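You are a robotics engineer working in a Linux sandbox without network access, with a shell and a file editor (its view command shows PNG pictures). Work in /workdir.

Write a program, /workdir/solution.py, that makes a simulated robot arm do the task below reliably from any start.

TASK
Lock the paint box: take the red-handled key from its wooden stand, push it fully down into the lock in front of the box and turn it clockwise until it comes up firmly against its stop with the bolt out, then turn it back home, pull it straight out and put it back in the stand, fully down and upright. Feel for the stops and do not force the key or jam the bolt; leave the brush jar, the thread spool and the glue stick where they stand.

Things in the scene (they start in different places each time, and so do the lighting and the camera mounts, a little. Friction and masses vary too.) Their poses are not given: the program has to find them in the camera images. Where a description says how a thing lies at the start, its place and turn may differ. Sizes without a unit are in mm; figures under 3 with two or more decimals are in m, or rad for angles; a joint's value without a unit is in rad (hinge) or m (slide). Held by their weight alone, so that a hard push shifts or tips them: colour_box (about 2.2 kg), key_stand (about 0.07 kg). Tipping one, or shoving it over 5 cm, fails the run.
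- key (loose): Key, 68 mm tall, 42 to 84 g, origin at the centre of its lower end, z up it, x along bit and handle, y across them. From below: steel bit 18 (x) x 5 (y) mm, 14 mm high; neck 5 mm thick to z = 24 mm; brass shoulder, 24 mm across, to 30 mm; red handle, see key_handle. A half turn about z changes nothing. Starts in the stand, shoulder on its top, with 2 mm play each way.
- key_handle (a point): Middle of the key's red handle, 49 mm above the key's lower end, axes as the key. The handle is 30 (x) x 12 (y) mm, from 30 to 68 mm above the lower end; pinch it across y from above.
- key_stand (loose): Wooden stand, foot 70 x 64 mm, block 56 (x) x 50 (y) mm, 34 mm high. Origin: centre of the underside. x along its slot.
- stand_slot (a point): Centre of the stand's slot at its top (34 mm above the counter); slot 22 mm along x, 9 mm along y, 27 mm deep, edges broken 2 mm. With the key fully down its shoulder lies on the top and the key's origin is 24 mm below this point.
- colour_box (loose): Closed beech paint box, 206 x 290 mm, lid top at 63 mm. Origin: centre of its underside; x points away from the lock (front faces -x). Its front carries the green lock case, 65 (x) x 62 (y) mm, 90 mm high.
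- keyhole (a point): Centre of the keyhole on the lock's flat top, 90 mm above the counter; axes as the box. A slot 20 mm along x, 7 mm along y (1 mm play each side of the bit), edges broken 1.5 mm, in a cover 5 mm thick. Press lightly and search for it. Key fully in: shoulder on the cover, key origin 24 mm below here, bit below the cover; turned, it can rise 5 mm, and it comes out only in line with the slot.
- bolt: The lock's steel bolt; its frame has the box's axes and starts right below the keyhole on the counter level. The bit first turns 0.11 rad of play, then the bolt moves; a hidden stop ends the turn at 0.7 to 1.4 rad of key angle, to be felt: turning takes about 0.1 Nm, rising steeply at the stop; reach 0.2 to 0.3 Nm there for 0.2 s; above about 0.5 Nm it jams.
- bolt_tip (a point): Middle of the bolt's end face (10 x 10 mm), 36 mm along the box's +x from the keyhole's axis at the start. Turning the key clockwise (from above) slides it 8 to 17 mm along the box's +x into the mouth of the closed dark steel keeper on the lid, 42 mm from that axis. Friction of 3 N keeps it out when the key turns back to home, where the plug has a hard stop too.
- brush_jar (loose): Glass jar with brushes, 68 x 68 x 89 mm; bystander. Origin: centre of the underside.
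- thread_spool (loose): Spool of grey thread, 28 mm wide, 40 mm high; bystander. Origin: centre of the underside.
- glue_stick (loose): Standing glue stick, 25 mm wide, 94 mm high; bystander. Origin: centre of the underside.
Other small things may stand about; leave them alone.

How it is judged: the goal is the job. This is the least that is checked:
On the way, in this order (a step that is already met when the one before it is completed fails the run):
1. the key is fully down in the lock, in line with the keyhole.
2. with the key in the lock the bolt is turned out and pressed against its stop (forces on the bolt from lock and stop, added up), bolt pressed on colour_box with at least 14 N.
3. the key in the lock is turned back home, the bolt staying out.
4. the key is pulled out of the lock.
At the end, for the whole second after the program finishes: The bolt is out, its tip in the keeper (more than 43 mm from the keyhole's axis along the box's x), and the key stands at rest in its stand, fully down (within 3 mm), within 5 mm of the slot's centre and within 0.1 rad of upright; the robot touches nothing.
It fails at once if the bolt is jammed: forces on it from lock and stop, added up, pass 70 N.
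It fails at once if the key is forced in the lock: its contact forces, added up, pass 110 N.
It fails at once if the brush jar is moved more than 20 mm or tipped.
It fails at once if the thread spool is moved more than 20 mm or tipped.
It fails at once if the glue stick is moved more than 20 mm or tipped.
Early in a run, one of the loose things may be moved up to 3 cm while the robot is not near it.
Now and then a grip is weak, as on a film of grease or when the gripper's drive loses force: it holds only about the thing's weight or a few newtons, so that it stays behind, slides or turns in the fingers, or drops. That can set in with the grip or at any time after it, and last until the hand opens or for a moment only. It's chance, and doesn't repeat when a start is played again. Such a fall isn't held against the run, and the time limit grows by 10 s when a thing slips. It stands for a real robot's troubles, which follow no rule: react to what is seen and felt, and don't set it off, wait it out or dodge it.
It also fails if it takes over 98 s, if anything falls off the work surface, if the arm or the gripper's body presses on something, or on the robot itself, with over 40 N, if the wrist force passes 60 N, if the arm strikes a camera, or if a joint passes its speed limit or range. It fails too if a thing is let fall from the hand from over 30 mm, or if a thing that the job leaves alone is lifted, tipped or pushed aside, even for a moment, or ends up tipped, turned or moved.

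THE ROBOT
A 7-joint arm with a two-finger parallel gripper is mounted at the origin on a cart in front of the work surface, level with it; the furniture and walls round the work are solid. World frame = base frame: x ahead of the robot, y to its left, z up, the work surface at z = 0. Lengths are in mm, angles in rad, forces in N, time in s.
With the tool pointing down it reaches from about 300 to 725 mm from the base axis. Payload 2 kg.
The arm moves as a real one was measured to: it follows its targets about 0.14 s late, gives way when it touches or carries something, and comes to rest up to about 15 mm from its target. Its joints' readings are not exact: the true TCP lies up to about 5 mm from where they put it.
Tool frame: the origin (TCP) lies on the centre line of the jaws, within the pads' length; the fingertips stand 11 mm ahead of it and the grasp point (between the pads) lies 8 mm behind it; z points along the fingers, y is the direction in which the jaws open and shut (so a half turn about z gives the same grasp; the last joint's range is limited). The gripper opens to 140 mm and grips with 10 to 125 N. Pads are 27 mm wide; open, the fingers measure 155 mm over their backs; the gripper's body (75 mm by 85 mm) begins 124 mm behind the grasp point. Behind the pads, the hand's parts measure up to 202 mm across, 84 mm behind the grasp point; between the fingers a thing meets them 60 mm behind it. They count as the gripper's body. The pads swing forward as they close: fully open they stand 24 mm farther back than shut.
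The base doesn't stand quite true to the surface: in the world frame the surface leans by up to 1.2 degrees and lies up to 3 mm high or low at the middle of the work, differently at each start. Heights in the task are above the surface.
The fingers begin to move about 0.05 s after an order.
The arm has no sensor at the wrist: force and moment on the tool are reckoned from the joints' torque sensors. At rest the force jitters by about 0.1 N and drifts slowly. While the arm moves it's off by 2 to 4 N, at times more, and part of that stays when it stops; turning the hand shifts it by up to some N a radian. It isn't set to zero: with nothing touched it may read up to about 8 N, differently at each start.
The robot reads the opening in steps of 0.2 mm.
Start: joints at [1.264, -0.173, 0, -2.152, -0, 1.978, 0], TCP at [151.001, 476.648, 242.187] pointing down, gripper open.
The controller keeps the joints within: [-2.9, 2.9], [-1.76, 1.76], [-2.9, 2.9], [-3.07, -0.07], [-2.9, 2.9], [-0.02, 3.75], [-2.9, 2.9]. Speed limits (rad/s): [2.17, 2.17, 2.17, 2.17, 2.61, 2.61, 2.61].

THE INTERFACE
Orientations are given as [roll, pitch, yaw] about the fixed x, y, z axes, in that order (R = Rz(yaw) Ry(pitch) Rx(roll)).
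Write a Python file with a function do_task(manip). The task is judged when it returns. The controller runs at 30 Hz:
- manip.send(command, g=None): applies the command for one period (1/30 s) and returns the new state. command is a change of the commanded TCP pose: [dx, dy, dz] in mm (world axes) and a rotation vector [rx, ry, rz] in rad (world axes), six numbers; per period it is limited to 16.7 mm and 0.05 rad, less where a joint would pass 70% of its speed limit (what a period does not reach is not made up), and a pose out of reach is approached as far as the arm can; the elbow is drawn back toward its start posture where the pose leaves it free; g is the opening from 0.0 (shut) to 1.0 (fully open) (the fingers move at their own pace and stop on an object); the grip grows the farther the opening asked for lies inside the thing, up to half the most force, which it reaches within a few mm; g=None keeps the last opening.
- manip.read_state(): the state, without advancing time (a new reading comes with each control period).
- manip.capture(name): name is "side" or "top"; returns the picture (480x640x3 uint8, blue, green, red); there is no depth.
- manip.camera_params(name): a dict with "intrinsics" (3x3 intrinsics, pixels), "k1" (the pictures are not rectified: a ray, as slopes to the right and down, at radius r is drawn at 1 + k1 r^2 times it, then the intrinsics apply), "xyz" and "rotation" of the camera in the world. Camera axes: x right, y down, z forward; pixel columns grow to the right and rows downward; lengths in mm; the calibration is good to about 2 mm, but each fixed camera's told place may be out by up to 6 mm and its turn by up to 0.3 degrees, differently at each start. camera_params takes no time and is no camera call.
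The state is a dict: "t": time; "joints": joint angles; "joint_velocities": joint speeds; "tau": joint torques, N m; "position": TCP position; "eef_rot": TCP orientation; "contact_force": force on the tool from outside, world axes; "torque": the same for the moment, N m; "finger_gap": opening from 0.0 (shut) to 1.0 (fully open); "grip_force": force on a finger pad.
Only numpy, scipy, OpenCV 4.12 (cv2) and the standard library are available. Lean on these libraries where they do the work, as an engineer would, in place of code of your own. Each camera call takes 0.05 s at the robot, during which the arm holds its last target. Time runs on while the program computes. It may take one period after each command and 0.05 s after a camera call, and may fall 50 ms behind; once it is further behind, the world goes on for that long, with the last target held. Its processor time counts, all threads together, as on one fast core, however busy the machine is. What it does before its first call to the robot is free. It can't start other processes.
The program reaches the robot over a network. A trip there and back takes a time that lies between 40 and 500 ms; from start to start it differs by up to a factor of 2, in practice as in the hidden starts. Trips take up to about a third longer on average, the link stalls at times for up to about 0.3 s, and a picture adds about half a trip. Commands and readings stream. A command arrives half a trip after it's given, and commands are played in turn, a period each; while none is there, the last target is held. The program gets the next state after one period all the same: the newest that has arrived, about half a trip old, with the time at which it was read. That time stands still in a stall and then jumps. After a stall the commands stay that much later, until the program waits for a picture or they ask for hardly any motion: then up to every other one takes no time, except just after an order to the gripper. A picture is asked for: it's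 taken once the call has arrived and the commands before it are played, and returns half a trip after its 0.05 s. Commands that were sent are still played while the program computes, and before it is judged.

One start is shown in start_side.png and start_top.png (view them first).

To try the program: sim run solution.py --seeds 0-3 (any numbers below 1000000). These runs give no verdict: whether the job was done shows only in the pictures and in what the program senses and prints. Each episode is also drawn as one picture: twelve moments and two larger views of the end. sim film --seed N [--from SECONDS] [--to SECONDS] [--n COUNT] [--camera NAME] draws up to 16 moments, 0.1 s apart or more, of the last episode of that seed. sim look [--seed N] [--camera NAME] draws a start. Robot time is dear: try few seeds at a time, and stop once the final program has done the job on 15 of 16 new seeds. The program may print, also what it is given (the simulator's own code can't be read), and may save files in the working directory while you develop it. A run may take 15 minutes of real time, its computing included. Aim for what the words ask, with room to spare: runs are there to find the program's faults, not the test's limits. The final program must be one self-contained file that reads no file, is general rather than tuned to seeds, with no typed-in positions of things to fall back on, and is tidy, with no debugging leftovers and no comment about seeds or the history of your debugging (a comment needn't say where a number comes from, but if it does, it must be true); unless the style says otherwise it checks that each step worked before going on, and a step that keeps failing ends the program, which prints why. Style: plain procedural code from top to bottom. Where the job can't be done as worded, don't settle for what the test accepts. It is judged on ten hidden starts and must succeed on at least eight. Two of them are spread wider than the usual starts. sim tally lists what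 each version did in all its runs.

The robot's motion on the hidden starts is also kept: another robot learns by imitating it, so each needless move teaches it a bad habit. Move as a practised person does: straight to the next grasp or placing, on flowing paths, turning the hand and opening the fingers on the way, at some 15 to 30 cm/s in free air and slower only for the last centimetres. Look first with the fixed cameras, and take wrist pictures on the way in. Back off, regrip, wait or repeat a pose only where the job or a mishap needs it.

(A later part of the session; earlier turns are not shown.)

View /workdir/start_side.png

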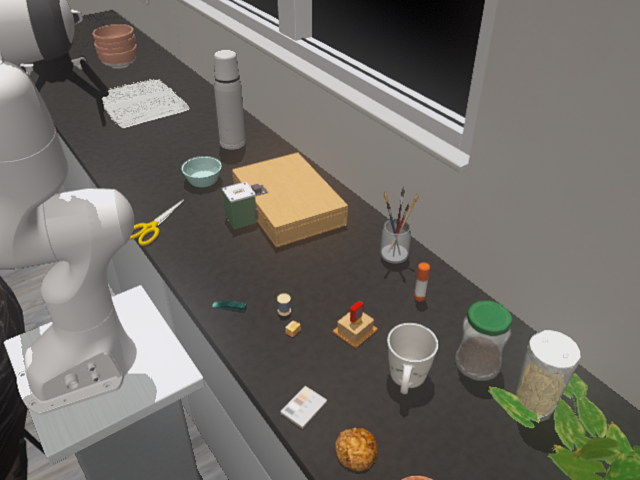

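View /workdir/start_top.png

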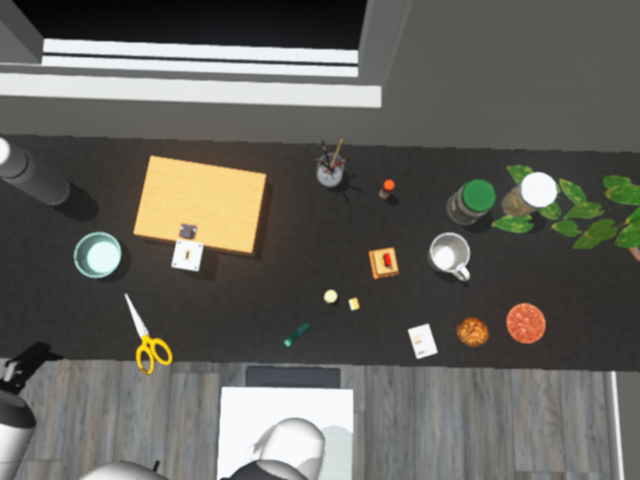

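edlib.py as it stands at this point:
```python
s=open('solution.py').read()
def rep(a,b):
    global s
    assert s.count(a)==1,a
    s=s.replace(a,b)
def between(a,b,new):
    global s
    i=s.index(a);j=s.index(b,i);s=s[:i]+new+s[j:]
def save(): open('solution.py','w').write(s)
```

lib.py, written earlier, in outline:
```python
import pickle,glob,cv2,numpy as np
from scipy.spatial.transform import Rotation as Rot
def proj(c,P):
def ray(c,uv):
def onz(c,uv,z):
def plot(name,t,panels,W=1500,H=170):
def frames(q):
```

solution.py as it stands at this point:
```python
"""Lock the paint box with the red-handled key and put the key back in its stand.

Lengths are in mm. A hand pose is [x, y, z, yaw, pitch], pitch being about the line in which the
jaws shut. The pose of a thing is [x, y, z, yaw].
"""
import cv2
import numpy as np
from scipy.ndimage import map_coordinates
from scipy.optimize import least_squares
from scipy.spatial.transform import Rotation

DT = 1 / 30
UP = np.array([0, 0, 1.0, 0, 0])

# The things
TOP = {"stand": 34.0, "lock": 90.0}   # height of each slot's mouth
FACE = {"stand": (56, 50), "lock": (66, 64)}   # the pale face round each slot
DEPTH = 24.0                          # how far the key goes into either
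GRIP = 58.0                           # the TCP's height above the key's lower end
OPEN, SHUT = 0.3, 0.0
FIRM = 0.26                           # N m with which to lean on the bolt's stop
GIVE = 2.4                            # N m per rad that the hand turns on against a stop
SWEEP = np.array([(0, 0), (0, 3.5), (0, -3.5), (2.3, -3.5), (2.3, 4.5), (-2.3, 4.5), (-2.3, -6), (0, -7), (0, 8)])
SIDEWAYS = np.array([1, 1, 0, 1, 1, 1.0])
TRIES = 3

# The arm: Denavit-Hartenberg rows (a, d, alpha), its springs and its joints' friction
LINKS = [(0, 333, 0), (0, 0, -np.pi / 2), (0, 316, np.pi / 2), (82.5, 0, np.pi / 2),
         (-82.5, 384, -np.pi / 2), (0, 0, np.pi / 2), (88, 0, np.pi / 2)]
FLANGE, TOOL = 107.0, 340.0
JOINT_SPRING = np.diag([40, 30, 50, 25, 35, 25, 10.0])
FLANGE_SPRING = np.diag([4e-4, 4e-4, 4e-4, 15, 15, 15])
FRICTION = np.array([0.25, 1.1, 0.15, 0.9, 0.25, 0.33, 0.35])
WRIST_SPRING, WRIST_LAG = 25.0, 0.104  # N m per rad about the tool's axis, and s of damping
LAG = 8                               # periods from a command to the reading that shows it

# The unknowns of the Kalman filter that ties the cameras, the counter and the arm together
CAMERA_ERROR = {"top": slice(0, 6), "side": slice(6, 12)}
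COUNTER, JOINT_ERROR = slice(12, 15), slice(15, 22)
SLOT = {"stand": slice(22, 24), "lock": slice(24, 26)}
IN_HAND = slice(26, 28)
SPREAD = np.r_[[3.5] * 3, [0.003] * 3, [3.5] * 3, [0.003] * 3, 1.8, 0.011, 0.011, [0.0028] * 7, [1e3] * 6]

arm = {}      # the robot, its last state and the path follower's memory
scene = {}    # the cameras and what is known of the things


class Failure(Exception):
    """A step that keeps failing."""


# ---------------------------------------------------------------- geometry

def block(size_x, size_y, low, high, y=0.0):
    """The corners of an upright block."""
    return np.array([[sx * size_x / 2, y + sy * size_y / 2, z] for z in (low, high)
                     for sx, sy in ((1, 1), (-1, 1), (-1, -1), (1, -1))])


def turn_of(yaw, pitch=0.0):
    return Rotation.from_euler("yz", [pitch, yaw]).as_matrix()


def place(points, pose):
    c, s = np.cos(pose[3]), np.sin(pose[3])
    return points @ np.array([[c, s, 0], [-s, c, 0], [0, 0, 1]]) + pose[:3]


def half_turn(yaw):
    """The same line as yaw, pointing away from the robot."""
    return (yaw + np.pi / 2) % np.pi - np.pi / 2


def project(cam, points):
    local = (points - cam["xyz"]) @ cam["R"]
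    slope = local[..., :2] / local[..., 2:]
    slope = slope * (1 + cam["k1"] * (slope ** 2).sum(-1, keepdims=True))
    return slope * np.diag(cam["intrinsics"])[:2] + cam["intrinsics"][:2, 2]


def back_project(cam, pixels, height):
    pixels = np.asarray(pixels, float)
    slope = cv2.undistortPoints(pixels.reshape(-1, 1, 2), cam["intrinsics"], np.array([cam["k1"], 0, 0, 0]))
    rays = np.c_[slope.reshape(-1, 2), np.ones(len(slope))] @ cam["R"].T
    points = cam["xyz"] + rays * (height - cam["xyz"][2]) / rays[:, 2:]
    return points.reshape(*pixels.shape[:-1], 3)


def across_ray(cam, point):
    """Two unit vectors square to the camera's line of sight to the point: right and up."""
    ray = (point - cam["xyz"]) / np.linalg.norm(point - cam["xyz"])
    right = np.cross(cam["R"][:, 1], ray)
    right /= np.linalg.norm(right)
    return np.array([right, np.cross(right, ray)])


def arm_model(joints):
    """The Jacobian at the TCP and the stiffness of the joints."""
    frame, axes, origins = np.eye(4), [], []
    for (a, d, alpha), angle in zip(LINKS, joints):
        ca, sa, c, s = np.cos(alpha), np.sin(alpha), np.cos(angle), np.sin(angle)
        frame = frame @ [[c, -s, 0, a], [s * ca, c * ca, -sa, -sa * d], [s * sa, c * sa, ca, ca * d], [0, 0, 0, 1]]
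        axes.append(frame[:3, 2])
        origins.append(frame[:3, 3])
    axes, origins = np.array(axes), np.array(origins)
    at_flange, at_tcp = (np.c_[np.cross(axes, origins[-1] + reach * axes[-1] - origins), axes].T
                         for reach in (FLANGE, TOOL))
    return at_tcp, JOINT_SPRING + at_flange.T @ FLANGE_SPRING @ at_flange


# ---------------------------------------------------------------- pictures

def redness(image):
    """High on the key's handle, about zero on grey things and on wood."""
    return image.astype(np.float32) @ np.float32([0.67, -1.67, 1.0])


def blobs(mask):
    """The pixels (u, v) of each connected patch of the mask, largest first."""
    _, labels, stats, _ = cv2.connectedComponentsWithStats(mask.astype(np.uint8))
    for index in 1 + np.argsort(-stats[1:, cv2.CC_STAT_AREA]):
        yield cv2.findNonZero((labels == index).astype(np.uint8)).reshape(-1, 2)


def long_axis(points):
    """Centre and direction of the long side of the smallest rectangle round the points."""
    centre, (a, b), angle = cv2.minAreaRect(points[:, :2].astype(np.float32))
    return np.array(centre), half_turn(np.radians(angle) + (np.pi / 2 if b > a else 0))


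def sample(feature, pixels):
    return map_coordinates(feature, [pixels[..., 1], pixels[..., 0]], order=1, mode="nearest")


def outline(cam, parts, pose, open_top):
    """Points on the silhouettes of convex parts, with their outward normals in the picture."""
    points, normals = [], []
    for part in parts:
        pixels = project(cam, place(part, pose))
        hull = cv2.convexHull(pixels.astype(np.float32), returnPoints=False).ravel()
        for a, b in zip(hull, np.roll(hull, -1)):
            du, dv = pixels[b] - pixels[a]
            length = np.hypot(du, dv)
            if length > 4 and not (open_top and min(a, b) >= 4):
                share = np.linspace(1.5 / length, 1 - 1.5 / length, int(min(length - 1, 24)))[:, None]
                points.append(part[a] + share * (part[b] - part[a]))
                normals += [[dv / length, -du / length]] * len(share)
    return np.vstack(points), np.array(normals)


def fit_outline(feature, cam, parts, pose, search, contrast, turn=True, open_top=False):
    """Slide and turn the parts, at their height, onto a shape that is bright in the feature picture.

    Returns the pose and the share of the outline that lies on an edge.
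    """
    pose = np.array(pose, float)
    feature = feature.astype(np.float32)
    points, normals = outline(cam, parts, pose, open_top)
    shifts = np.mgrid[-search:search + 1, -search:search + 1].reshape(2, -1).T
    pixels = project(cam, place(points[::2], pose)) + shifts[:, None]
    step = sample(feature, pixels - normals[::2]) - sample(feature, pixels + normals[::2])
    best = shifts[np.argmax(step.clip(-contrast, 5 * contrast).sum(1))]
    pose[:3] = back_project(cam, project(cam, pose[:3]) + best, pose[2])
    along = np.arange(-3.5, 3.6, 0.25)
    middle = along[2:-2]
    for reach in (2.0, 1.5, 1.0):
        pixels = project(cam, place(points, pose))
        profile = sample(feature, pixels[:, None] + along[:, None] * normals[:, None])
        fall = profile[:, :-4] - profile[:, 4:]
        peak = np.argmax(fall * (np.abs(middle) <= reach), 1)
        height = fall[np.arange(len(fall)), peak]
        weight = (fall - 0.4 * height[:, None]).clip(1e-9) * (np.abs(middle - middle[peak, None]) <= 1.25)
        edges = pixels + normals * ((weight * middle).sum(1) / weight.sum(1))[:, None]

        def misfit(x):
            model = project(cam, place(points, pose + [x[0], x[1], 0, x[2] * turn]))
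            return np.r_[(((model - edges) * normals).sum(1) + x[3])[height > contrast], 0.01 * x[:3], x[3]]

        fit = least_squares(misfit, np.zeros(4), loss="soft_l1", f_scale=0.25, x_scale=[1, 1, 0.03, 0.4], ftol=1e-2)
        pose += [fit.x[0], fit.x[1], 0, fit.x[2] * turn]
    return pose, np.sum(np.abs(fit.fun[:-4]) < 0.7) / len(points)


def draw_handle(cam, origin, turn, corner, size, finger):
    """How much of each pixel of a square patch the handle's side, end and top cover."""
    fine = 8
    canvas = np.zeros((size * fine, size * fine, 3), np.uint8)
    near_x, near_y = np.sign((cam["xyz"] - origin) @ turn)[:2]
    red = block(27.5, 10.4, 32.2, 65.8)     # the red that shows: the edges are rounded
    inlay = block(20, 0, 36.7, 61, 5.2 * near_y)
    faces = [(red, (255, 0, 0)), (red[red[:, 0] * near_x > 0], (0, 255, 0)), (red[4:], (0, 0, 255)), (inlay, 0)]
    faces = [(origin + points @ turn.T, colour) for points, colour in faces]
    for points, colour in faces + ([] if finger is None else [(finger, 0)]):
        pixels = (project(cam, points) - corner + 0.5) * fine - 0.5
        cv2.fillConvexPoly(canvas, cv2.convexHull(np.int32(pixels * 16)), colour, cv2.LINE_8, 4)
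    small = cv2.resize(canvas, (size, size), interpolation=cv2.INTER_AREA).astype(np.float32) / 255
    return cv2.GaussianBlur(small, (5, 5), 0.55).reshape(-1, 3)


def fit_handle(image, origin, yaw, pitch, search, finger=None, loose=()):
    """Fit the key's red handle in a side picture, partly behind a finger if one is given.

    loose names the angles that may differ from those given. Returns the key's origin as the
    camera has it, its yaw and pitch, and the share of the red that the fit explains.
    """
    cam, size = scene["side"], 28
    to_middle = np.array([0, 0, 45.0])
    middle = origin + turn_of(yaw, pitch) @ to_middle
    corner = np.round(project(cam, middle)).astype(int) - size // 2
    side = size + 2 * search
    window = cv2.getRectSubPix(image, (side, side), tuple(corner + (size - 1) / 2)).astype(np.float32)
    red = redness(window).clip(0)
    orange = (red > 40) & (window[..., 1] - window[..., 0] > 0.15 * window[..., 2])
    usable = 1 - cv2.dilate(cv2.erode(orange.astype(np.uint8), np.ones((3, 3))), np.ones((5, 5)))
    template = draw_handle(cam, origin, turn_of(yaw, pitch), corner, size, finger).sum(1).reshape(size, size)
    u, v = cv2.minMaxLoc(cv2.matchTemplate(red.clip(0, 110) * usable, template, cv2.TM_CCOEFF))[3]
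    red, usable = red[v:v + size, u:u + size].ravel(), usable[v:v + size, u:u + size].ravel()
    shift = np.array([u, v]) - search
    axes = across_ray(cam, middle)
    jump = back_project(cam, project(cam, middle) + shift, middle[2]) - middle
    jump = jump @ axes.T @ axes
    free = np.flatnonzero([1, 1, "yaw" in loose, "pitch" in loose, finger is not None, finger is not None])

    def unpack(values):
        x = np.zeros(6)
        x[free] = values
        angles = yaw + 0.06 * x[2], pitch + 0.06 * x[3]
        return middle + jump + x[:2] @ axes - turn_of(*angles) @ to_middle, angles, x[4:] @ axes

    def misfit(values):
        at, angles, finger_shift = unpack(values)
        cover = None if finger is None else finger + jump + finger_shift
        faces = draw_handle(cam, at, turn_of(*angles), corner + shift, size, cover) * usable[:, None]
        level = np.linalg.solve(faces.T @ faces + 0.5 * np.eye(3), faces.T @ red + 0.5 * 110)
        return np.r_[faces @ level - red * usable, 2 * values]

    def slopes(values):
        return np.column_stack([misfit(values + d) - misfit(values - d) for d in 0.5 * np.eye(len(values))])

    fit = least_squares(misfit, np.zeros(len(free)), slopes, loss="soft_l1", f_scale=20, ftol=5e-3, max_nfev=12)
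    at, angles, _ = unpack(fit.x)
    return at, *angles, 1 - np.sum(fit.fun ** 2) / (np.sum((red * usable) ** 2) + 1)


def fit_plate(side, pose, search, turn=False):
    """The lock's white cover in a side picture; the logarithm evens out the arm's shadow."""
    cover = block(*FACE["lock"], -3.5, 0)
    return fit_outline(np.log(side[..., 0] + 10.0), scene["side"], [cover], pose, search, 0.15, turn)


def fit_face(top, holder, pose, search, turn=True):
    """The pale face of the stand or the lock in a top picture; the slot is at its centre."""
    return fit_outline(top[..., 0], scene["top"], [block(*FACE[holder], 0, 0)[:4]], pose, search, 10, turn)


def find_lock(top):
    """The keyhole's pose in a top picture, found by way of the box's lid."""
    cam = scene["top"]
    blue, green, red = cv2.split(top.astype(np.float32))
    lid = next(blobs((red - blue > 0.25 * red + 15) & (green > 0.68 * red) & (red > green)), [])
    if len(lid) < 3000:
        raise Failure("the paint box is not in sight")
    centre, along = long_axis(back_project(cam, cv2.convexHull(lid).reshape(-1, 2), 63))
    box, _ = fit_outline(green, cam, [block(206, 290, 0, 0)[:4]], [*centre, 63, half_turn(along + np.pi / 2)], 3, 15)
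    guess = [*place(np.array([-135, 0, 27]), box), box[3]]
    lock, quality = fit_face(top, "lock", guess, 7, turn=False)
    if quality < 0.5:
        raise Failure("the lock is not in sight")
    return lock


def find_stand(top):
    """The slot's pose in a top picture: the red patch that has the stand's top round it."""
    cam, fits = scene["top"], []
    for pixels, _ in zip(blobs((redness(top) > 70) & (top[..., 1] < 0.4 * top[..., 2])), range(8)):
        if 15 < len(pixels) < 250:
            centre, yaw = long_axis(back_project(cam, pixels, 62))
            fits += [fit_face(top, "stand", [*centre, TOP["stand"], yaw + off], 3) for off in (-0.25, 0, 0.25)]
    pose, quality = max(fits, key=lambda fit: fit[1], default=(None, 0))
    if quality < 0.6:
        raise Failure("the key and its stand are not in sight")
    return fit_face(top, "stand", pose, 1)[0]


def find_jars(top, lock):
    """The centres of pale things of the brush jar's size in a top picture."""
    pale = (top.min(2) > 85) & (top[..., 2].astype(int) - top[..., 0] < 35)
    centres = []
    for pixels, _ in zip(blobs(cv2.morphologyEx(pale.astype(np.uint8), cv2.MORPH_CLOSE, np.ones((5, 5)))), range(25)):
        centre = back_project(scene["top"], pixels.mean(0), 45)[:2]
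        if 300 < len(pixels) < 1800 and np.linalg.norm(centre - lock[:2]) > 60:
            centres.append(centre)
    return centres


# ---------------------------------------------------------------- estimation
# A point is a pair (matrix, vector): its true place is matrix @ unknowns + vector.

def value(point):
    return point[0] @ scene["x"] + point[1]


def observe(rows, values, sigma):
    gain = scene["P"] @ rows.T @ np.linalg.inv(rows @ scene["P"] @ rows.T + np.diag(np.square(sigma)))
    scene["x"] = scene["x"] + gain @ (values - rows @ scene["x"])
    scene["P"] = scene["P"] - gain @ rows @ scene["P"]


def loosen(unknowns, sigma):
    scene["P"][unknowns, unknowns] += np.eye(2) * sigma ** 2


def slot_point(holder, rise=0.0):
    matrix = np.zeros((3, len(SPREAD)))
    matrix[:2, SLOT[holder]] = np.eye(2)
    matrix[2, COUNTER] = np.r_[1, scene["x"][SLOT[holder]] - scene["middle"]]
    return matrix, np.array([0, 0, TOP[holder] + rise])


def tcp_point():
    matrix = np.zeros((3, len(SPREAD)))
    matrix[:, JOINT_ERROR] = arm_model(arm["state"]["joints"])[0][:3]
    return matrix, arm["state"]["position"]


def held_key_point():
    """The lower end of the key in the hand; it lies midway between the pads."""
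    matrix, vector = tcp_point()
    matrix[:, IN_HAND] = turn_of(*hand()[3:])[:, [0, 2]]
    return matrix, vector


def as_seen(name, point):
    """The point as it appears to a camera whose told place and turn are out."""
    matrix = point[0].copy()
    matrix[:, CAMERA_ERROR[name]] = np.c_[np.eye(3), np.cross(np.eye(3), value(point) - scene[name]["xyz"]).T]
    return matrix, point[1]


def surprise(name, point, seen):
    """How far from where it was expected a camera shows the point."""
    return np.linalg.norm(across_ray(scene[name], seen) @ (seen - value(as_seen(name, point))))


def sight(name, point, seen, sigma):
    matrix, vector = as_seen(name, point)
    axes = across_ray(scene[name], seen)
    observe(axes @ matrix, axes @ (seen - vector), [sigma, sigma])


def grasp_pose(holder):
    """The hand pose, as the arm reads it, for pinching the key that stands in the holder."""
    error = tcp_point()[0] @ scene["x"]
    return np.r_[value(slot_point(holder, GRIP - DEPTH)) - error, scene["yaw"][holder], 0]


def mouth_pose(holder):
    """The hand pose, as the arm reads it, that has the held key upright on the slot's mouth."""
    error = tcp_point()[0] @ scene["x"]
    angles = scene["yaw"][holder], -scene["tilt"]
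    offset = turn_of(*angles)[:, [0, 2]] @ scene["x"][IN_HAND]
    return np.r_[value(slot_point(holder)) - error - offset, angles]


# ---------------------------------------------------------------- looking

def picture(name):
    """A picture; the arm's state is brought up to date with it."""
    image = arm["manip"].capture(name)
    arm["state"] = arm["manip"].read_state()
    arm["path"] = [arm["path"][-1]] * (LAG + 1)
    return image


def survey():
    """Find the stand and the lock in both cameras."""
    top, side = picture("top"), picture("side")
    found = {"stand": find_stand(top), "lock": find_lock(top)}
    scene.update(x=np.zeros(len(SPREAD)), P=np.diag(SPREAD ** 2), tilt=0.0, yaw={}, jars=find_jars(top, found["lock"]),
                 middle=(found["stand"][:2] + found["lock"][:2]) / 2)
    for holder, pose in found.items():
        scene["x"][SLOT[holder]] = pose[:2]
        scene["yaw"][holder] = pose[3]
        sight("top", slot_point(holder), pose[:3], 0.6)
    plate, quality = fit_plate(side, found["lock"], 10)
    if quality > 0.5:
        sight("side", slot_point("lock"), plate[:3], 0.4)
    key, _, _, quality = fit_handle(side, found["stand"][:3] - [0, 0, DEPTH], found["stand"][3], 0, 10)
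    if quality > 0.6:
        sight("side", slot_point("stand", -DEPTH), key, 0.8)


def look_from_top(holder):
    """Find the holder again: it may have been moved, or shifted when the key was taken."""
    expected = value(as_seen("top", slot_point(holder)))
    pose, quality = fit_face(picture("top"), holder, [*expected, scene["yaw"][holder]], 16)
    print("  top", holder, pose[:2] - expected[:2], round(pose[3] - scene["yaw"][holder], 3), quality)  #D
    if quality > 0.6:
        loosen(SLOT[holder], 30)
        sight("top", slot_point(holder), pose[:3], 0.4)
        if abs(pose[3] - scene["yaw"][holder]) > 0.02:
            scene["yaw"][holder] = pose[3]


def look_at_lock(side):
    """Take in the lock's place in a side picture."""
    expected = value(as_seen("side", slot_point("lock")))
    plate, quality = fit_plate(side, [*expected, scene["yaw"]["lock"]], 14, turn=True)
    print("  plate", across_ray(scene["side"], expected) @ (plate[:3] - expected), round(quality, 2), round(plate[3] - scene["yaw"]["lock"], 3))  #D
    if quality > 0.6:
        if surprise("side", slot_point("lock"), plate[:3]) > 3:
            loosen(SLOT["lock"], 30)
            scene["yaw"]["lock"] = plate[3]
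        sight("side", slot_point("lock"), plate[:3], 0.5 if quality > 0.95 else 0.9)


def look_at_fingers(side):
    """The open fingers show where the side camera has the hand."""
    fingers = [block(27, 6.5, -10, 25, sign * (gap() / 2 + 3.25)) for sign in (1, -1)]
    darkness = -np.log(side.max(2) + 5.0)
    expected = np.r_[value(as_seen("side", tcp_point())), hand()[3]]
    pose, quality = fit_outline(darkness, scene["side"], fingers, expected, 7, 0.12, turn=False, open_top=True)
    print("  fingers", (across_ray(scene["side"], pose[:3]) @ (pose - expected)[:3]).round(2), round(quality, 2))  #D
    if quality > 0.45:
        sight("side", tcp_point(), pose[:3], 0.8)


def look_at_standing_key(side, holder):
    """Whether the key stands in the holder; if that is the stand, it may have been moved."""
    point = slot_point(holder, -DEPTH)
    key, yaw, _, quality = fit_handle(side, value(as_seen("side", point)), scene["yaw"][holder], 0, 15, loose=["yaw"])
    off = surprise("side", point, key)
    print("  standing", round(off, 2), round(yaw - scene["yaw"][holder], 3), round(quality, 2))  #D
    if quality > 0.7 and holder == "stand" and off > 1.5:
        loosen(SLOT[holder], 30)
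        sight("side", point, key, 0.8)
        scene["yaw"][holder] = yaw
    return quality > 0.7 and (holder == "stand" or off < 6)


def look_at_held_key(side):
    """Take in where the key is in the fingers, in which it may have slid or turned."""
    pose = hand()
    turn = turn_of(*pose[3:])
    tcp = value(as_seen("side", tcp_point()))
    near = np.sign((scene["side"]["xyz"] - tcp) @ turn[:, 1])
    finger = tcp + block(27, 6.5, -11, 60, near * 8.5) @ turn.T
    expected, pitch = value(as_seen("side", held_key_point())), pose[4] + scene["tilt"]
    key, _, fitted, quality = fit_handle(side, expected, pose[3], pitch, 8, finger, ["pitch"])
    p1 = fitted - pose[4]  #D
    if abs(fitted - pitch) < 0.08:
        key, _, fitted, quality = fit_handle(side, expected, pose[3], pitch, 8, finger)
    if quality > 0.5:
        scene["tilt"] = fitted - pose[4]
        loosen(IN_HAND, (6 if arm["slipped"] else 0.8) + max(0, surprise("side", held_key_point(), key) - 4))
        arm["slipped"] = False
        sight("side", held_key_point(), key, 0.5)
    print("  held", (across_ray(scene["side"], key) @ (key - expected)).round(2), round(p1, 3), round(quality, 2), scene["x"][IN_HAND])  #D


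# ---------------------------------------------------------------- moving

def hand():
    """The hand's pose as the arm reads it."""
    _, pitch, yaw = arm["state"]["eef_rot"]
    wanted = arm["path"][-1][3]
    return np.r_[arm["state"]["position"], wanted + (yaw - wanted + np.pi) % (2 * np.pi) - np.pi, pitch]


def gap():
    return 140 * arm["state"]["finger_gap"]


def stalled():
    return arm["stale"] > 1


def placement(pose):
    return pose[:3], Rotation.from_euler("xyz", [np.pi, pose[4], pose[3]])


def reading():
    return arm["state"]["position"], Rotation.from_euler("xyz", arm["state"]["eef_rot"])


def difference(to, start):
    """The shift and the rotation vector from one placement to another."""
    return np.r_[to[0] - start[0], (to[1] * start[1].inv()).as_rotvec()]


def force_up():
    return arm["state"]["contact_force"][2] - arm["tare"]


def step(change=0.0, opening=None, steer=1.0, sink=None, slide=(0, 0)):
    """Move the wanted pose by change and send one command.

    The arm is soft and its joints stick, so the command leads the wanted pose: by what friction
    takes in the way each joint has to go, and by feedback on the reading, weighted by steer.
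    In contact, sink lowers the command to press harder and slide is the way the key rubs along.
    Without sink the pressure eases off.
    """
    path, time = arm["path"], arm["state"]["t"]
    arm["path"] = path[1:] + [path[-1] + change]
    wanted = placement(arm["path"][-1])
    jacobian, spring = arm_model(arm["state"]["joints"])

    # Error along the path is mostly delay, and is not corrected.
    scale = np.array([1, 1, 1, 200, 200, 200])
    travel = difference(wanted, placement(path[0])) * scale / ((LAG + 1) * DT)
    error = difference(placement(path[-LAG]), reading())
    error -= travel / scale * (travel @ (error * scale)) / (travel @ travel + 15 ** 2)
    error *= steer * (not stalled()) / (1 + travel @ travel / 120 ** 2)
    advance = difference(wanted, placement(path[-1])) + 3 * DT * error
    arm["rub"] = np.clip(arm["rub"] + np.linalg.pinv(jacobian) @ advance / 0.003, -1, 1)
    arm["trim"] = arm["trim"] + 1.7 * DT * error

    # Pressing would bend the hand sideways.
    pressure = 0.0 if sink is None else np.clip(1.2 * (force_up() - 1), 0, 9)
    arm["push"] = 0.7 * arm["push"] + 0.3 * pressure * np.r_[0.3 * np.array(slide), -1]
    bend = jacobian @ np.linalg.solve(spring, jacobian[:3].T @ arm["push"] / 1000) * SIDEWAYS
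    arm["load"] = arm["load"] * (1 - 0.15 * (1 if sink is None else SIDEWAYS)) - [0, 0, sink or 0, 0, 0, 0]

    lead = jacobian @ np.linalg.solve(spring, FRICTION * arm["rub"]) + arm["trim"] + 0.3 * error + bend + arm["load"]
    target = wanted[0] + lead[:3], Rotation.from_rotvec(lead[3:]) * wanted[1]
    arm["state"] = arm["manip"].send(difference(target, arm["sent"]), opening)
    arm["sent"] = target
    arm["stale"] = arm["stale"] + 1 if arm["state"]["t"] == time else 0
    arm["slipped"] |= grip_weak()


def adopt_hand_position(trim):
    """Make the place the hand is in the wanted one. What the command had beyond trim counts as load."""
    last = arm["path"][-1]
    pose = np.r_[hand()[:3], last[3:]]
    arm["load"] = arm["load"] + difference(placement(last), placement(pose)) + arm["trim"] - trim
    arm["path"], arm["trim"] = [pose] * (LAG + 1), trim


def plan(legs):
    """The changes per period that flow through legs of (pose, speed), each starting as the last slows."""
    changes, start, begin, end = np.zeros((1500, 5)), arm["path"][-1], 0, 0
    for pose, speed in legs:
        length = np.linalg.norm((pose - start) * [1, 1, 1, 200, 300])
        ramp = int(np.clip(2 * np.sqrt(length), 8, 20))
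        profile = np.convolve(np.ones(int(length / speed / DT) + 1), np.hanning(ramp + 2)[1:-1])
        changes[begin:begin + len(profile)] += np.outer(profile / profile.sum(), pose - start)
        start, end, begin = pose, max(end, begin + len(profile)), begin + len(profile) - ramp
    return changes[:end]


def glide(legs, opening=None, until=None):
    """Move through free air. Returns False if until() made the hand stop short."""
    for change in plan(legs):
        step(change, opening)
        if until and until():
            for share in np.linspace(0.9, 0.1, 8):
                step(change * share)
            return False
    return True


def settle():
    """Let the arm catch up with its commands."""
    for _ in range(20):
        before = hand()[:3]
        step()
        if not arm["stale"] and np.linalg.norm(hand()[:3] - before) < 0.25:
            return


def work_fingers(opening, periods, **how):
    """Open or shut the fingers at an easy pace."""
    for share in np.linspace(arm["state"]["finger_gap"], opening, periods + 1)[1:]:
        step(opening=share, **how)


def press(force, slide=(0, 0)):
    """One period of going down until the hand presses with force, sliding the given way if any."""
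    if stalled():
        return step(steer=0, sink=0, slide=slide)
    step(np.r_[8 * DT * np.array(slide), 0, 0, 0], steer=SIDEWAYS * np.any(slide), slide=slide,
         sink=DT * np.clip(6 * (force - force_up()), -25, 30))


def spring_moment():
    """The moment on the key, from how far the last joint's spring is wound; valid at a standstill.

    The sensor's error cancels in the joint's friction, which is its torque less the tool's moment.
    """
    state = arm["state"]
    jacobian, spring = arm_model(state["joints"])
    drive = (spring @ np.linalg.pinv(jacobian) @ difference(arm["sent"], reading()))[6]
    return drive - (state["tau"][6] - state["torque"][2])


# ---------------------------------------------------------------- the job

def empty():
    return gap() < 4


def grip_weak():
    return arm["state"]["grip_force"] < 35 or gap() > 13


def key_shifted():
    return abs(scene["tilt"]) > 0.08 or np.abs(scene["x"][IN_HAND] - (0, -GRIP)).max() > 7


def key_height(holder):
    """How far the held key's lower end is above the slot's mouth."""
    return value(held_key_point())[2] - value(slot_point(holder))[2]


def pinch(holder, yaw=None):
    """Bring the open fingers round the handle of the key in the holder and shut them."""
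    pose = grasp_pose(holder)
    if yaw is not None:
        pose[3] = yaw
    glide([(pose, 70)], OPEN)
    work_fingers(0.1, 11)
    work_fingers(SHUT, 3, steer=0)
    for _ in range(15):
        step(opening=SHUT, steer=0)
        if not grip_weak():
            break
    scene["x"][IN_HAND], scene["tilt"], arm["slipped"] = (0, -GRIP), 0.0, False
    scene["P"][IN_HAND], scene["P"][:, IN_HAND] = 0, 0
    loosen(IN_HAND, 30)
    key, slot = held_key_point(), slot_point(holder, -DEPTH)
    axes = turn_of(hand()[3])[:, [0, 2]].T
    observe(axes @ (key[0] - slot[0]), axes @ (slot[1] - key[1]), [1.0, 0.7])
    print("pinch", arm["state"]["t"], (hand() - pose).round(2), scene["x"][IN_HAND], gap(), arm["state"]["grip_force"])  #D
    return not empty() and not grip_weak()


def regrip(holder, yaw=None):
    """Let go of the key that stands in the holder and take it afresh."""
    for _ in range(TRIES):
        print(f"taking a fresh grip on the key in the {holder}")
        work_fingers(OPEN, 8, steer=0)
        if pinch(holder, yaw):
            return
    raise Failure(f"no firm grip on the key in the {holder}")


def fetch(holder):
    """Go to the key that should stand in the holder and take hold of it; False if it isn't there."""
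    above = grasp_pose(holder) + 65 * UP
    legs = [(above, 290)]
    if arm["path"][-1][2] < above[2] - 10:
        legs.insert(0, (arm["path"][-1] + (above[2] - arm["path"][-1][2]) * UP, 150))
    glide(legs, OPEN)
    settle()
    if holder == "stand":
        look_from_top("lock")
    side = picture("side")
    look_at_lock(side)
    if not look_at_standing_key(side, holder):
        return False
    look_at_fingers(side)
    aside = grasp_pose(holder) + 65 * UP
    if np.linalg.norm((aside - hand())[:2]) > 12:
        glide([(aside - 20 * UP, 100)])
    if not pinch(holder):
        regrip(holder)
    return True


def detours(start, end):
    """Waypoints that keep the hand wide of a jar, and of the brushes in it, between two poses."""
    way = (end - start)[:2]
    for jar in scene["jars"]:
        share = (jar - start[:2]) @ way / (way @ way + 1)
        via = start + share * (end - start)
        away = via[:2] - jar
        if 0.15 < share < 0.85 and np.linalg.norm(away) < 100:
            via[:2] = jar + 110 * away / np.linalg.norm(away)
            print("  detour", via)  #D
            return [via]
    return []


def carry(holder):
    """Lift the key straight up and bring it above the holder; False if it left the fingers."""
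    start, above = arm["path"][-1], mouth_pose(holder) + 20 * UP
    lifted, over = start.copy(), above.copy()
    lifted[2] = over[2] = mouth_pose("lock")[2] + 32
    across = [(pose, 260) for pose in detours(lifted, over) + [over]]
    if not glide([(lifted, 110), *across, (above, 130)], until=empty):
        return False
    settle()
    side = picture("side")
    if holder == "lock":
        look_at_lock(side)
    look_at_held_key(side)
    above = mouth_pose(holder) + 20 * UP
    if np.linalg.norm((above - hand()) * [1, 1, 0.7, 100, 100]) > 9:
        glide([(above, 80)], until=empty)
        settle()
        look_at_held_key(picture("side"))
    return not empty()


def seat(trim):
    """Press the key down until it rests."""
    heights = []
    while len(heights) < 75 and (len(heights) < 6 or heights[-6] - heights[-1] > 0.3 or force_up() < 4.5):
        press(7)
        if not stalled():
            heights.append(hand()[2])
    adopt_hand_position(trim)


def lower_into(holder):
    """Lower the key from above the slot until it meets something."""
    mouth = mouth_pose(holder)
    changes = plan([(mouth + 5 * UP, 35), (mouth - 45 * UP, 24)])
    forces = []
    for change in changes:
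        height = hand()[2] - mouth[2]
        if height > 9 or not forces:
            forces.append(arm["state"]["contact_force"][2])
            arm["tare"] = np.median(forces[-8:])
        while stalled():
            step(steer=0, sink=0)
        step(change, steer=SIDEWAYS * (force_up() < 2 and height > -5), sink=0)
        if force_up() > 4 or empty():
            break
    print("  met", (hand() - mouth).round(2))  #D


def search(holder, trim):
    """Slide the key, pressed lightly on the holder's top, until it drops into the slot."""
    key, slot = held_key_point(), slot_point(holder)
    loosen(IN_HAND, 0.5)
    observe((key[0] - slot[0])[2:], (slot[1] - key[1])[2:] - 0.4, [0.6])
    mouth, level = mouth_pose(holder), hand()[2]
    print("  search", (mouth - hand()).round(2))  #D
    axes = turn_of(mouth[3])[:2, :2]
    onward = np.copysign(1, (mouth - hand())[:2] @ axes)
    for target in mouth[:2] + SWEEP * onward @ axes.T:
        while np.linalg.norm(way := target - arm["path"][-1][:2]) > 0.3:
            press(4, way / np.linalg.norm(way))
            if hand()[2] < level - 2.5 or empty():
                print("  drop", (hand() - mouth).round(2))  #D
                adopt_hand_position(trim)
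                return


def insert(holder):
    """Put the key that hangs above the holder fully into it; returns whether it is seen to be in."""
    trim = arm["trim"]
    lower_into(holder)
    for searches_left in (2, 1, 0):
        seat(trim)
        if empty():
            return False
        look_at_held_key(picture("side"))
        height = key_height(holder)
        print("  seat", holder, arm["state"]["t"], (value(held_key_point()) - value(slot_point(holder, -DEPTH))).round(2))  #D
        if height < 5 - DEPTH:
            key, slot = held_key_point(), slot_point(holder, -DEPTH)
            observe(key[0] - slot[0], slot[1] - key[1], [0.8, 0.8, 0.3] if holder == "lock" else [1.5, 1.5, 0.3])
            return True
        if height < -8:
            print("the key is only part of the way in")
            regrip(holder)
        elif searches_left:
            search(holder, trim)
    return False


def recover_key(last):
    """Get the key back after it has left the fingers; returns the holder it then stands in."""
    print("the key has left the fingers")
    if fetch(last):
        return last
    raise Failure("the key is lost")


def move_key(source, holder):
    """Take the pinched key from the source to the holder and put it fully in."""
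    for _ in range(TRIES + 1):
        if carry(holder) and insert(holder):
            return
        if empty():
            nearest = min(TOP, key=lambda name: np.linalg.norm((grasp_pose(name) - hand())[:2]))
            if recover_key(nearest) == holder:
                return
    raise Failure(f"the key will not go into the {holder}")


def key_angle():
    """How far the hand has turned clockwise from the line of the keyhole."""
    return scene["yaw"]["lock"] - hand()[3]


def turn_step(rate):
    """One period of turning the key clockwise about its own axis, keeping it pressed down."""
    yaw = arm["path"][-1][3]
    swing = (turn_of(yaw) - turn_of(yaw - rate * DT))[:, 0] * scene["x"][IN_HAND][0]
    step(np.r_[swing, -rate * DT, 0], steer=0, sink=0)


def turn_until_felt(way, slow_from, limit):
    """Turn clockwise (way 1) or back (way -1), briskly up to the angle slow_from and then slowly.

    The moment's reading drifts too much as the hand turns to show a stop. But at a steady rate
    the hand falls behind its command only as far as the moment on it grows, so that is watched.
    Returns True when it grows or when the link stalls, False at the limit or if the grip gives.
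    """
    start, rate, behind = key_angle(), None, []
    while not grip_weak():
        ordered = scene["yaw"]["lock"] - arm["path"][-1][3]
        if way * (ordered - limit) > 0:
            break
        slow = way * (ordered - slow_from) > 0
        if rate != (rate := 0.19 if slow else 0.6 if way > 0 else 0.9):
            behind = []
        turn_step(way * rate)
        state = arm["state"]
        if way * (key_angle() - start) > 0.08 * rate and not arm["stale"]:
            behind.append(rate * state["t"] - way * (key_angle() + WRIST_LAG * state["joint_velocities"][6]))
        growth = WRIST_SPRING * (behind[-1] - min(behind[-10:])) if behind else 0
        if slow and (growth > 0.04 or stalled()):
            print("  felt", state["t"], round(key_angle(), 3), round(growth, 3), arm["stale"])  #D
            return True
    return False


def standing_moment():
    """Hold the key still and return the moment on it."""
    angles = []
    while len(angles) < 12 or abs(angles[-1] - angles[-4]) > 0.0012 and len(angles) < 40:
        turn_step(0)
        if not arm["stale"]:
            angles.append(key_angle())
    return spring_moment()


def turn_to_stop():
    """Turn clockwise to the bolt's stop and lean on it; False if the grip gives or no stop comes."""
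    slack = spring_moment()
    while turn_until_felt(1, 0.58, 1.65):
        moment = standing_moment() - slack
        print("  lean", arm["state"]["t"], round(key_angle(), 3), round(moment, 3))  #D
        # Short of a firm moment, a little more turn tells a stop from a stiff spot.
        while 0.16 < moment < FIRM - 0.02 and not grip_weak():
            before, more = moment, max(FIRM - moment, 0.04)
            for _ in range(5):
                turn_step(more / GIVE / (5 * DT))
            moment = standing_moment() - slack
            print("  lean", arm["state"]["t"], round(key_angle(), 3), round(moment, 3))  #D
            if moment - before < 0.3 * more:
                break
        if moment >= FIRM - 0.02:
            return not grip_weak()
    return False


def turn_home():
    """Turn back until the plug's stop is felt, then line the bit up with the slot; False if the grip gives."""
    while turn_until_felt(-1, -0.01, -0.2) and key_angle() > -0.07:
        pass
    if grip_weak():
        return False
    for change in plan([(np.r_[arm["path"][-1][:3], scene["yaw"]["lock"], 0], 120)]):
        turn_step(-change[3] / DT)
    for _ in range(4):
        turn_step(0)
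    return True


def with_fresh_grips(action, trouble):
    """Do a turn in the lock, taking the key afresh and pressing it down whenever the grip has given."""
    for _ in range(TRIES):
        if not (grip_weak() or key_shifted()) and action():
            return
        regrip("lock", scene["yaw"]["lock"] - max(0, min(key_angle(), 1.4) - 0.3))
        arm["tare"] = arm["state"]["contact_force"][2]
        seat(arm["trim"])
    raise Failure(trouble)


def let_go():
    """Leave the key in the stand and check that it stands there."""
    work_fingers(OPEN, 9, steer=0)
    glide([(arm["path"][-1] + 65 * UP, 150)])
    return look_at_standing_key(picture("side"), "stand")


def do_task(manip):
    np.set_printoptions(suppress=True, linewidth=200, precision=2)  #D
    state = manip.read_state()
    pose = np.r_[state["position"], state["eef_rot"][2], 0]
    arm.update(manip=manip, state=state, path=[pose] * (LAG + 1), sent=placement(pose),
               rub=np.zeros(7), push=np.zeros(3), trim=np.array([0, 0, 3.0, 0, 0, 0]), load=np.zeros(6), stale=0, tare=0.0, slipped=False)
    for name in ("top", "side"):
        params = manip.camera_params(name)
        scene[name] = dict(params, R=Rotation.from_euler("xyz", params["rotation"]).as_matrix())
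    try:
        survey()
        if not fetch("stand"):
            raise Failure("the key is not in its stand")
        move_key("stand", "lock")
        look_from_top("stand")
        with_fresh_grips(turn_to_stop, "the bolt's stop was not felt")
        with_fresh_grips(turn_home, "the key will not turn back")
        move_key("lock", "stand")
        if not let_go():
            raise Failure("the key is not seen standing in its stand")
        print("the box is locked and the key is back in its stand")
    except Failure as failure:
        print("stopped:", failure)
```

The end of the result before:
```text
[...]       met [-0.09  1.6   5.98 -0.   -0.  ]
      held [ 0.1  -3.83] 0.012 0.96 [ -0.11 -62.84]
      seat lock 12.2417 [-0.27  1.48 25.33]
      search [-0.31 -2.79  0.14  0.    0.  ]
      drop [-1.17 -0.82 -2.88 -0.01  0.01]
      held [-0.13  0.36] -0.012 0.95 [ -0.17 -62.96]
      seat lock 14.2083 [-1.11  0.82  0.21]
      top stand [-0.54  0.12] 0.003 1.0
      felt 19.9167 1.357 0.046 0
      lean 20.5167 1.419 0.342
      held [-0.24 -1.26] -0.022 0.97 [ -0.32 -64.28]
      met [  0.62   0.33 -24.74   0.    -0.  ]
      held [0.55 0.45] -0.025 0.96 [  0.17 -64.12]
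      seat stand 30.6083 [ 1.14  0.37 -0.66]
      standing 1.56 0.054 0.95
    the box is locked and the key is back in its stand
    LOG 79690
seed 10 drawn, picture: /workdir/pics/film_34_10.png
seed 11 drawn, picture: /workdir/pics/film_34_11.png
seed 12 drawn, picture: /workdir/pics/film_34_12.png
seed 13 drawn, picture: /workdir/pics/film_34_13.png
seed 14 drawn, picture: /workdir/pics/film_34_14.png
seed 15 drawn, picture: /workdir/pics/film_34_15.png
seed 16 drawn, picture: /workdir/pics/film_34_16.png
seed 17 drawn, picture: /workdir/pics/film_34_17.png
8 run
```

```bash
cd /workdir; cat > ed.py <<'E'
from edlib import *
rep('-3.5, 0)\n','-2.3, 0)\n')
rep("0.19 if slow","0.165 if slow")
rep('''    while turn_until_felt(1, 0.58, 1.65):
        moment = standing_moment() - slack
''','''    while turn_until_felt(1, 0.58, 1.65):
        enough = FIRM + 0.02 if stalled() else FIRM - 0.02
        moment = standing_moment() - slack
''')
rep("while 0.16 < moment < FIRM - 0.02 and","while 0.17 < moment < enough and")
rep('''            if moment - before < 0.3 * more:
                break
        if moment >= FIRM - 0.02:
''','''            if moment - before < 0.3 * more:
                break
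            enough = FIRM - 0.02
        if moment >= enough:
''')
between('    expected, pitch = value(as_seen("side", held_key','    print("  held"','''    expected, pitch = value(as_seen("side", held_key_point())), pose[4] + scene["tilt"]
    fits = [fit_handle(side, expected, pose[3], pitch, 6, finger, ["pitch"])]
    if fits[0][3] < 0.88:
        for slid, turned in ((-12, 0), (12, 0), (0, -0.4), (0, 0.4)):
            guess = expected + (turn_of(pose[3], pitch) - turn_of(pose[3], pitch + turned)) @ [0, 0, GRIP] + [0, 0, slid]
            fits.append(fit_handle(side, guess, pose[3], pitch + turned, 5, finger, ["pitch"]))
    key, _, fitted, quality = max(fits, key=lambda fit: fit[3])
    p1 = fitted - pose[4]  #D
    if abs(fitted - pitch) < 0.09:
        key, _, fitted, quality = fit_handle(side, key, pose[3], pitch, 2, finger)
    if quality > 0.6:
        scene["tilt"] = fitted - pose[4]
        loosen(IN_HAND, (6 if arm["slipped"] else 0.8) + max(0, surprise("side", held_key_point(), key) - 4))
        arm["slipped"] = False
        sight("side", held_key_point(), key, 0.5)
''')
rep('''round(quality, 2), scene["x"][IN_HAND])  #D
''','''round(quality, 2), scene["x"][IN_HAND])  #D
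    return quality > 0.6
''')
rep('''        look_at_held_key(picture("side"))
        height =''','''        if not look_at_held_key(picture("side")):
            return False
        height =''')
rep('''        return last
''','''        return last
    glide([(np.r_[arm["path"][-1][:2], arm["rest"][2], arm["path"][-1][3], 0], 200), (arm["rest"], 290)], OPEN)
    settle()
    top, side = picture("top"), picture("side")
''')
rep("arm.update(manip=manip, ","arm.update(manip=manip, rest=pose, ")
save()
E
python3 ed.py
cat > inj.txt <<'E'

import inspect as _i
_snd=_M.send
def _send(s,c,g=None):
    st=s.__dict__.setdefault("f",dict(on=False,done=False,last=1.0,n=0))
    key=int(abs(s.m.camera_params("side")["xyz"][0]*1000))
    mode=FAULTS[key%len(FAULTS)] if not isinstance(FAULTS,dict) else FAULTS[key]
    if g is not None: st["last"]=g
    fr=_i.currentframe();names=[];holder=None
    while fr: names.append(fr.f_code.co_name);holder=holder or fr.f_locals.get("holder");fr=fr.f_back
    where,hold,delay,width,dur=mode
    if not st["done"] and not st["on"] and where in names and (hold is None or hold==holder):
        st["n"]+=1
        if st["n"]>delay: st["on"]=True;st["k"]=0;print("INJECT",mode,s.m.read_state()["t"])
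    if st["on"]:
        st["k"]+=1
        if st["last"]>0.15 or st["k"]>dur: st["on"]=False;st["done"]=True;g=st["last"]
        else: g=width/140
    return _snd(s,c,g)
_M.send=_send
E
cat > inj.sh <<'E'
(cat solution.py wrap.txt; echo "FAULTS=$2"; cat inj.txt) > dev.py; sim run dev.py --seeds $1
E
sh inj.sh 10-13 '{58800:("carry","lock",45,20,8),87474:("turn_to_stop",None,45,11.9,999),74918:("carry","stand",0,12.5,999),48054:("carry","stand",55,20,8)}'
```

```text
seed 10: ran (16.72 s, 0.18 s of it while the program computed)
  peaks (forces smoothed over 0.04 s; joint_speed as a share of its limit): {'wrist_N': 3.65, 'joint_speed': 0.37}
  printed:
      top lock [  7.   -19.88] -0.005 1.0
      plate [-0.25 -0.09] 0.76 -0.01
      standing 0.38 0.021 0.97
      fingers [-1.93 -0.12] 0.84
    pinch 7.0583 [ 0.11 -0.92 -3.77 -0.    0.  ] [  0.41 -54.26] 9.61 52.780686020851135
    INJECT ('carry', 'lock', 45, 20, 8) 8.5833
    the key has left the fingers
      plate [ 0.09 -0.63] 0.99 0.002
      standing 30.39 0.136 0.28
    stopped: the key is lost
    LOG 58800
seed 11: ran (37.11 s, 0.24 s of it while the program computed)
  peaks (forces smoothed over 0.04 s; joint_speed as a share of its limit): {'wrist_N': 12.68, 'joint_speed': 0.34}
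  printed:
      top lock [-8.24 25.4 ] -0.004 1.0
      plate [-0.36 -0.06] 1.0 0.008
      standing 0.56 0.044 0.97
      fingers [-1.48 -0.84] 0.58
    pinch 7.3833 [ 0.31  0.08 -1.97 -0.    0.  ] [ -0.11 -56.05] 8.68 63.626911640167236
      plate [-0.07 -0.09] 0.9 0.013
      held [ 1.29 -2.43] -0.02 0.95 [  0.76 -58.34]
      met [  0.05   0.01 -24.56  -0.     0.  ]
      held [0.39 0.84] -0.035 0.94 [  1.08 -57.8 ]
      seat lock 13.5583 [1.24 0.22 0.01]
      top stand [-0.66 -0.47] -0.009 1.0
      felt 15.1083 0.583 0.004 2
    INJECT ('turn_to_stop', None, 45, 11.9, 999) 15.275
      lean 15.8417 0.648 0.166
    taking a fresh grip on the key in the lock
    pinch 18.2667 [ 0.22  0.33 -0.98  0.01 -0.  ] [ -0.02 -57.02] 8.835 63.59386324882507
      felt 19.7167 0.574 0.041 0
      lean 20.2833 0.634 0.222
      lean 20.95 0.651 0.235
      lean 21.6083 0.668 0.199
      felt 24.0083 1.006 0.043 0
      lean 24.575 1.055 0.432
      held [ 0.7  -1.73] -0.004 0.93 [  0.72 -58.96]
      met [  1.08  -0.14 -24.95  -0.    -0.  ]
      held [-0.08  0.27] -0.038 0.92 [  0.67 -58.73]
      seat stand 34.025 [ 1.31 -0.16 -0.87]
      standing 0.81 0.036 0.96
    the box is locked and the key is back in its stand
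    LOG 87474
seed 12: ran (48.9 s, 0.97 s of it while the program computed)
  peaks (forces smoothed over 0.04 s; joint_speed as a share of its limit): {'wrist_N': 9.96, 'joint_speed': 0.34}
  printed:
      top lock [-12.76   9.08] -0.004 1.0
      plate [-0.3  -0.28] 0.95 0.009
      standing 0.48 0.015 0.98
      fingers [-2.82  0.32] 0.75
    pinch 6.7667 [ 0.2  -0.19 -1.22  0.    0.  ] [ -0.12 -56.8 ] 8.99 63.41045379638672
      plate [ 0.45 -1.11] 0.9 0.007
      held [2.29 0.27] -0.018 0.97 [  0.97 -56.86]
      met [  0.23  -0.14 -22.45  -0.    -0.  ]
      held [0.18 0.07] -0.035 0.96 [  1.1  -56.84]
      seat lock 13.2667 [ 0.32 -0.21  1.59]
      top stand [-0.47 -0.09] -0.002 1.0
      felt 16.2833 0.85 0.049 0
      lean 16.7083 0.883 0.303
    INJECT ('carry', 'stand', 0, 12.5, 999) 19.75
      held [-10.39   6.49] 0.344 -0.01 [  1.07 -57.33]
      met [ -0.17   0.47 -40.97   0.     0.  ]
      held [-33.83 -12.64] 0.33 0.26 [  1.07 -57.33]
      held [-11.7    2.35] 0.373 -0.01 [  1.07 -57.33]
      met [ -0.53  -0.78 -40.67   0.     0.  ]
      held [-33.16 -11.99] 0.302 0.21 [  1.07 -57.33]
      held [  4.61 -20.4 ] 0.096 0.03 [  1.07 -57.33]
      met [ -0.3   -0.   -40.98  -0.     0.  ]
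      held [-33.36 -12.04] 0.329 0.26 [  1.07 -57.33]
      held [ -6.94 -19.2 ] 0.094 -0.0 [  1.07 -57.33]
      met [ -0.41  -0.12 -40.93  -0.     0.  ]
      held [-31.67 -11.38] 0.321 0.23 [  1.07 -57.33]
    stopped: the key will not go into the stand
    LOG 74918
seed 13: ran (33.65 s, 0.28 s of it while the program computed)
  peaks (forces smoothed over 0.04 s; joint_speed as a share of its limit): {'wrist_N': 9.85, 'joint_speed': 0.35}
  printed:
      top lock [ -6.11 -26.79] -0.0 1.0
      plate [-0.09 -0.35] 1.0 -0.007
      standing 0.49 0.031 0.98
      fingers [ 2.48 -0.31] 0.54
    pinch 6.6167 [ 0.52 -0.22 -0.32  0.   -0.  ] [ -0.6  -57.68] 8.99 63.21372985839844
      plate [ 0.32 -1.19] 0.9 -0.01
      held [2.3  1.04] -0.015 0.95 [  1.05 -57.27]
      met [ 0.57  0.68  0.92 -0.   -0.01]
      held [-0.19  0.2 ] 0.004 0.97 [  0.94 -57.07]
      seat lock 12.0333 [ 0.66  0.66 24.92]
      search [-0.92 -1.74  0.22  0.    0.01]
      drop [-0.26 -1.52 -2.89 -0.01  0.01]
      held [-0.04  0.24] -0.001 0.96 [  1.01 -57.11]
      seat lock 13.775 [1.86 0.66 0.3 ]
      top stand [-0.11  0.65] -0.015 1.0
      felt 17.65 0.984 0.006 2
      lean 18.325 1.038 0.132
      felt 19.8917 1.237 0.055 0
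      lean 20.4583 1.288 0.313
    INJECT ('carry', 'stand', 55, 20, 8) 25.7083
      held [ 0.77 -8.92] 0.005 0.49 [  0.67 -57.45]
    the key has left the fingers
      top lock [0.17 0.48] -0.01 0.84375
      plate [-0.15 -0.55] 1.0 -0.004
      standing 1.29 0.011 0.98
      fingers [ 0.36 -0.06] 0.52
    pinch 30.8417 [-0.18 -0.04 -1.47 -0.    0.  ] [  0.29 -56.55] 10.075000000000001 37.75264084339142
      standing 1.75 0.002 0.97
    the box is locked and the key is back in its stand
    LOG 48054
seed 10 drawn, picture: /workdir/pics/film_38_10.png
seed 11 drawn, picture: /workdir/pics/film_38_11.png
seed 12 drawn, picture: /workdir/pics/film_38_12.png
seed 13 drawn, picture: /workdir/pics/film_38_13.png
4 run
```

```bash
cd /workdir; cat > dv.py <<'E'
from lib import *
import sys
log,pics,cams=pickle.load(open('data/r%s.pkl'%sys.argv[1],'rb'))
top,side=pics[-2][1],pics[-1][1]
cv2.imwrite('z.png',np.hstack([cv2.resize(top[170:370,200:420],None,fx=3.5,fy=3.5,interpolation=cv2.INTER_CUBIC),cv2.resize(side[170:370,200:420],None,fx=3.5,fy=3.5,interpolation=cv2.INTER_CUBIC)]))
E
python3 dv.py 58800
```

View /workdir/z.png

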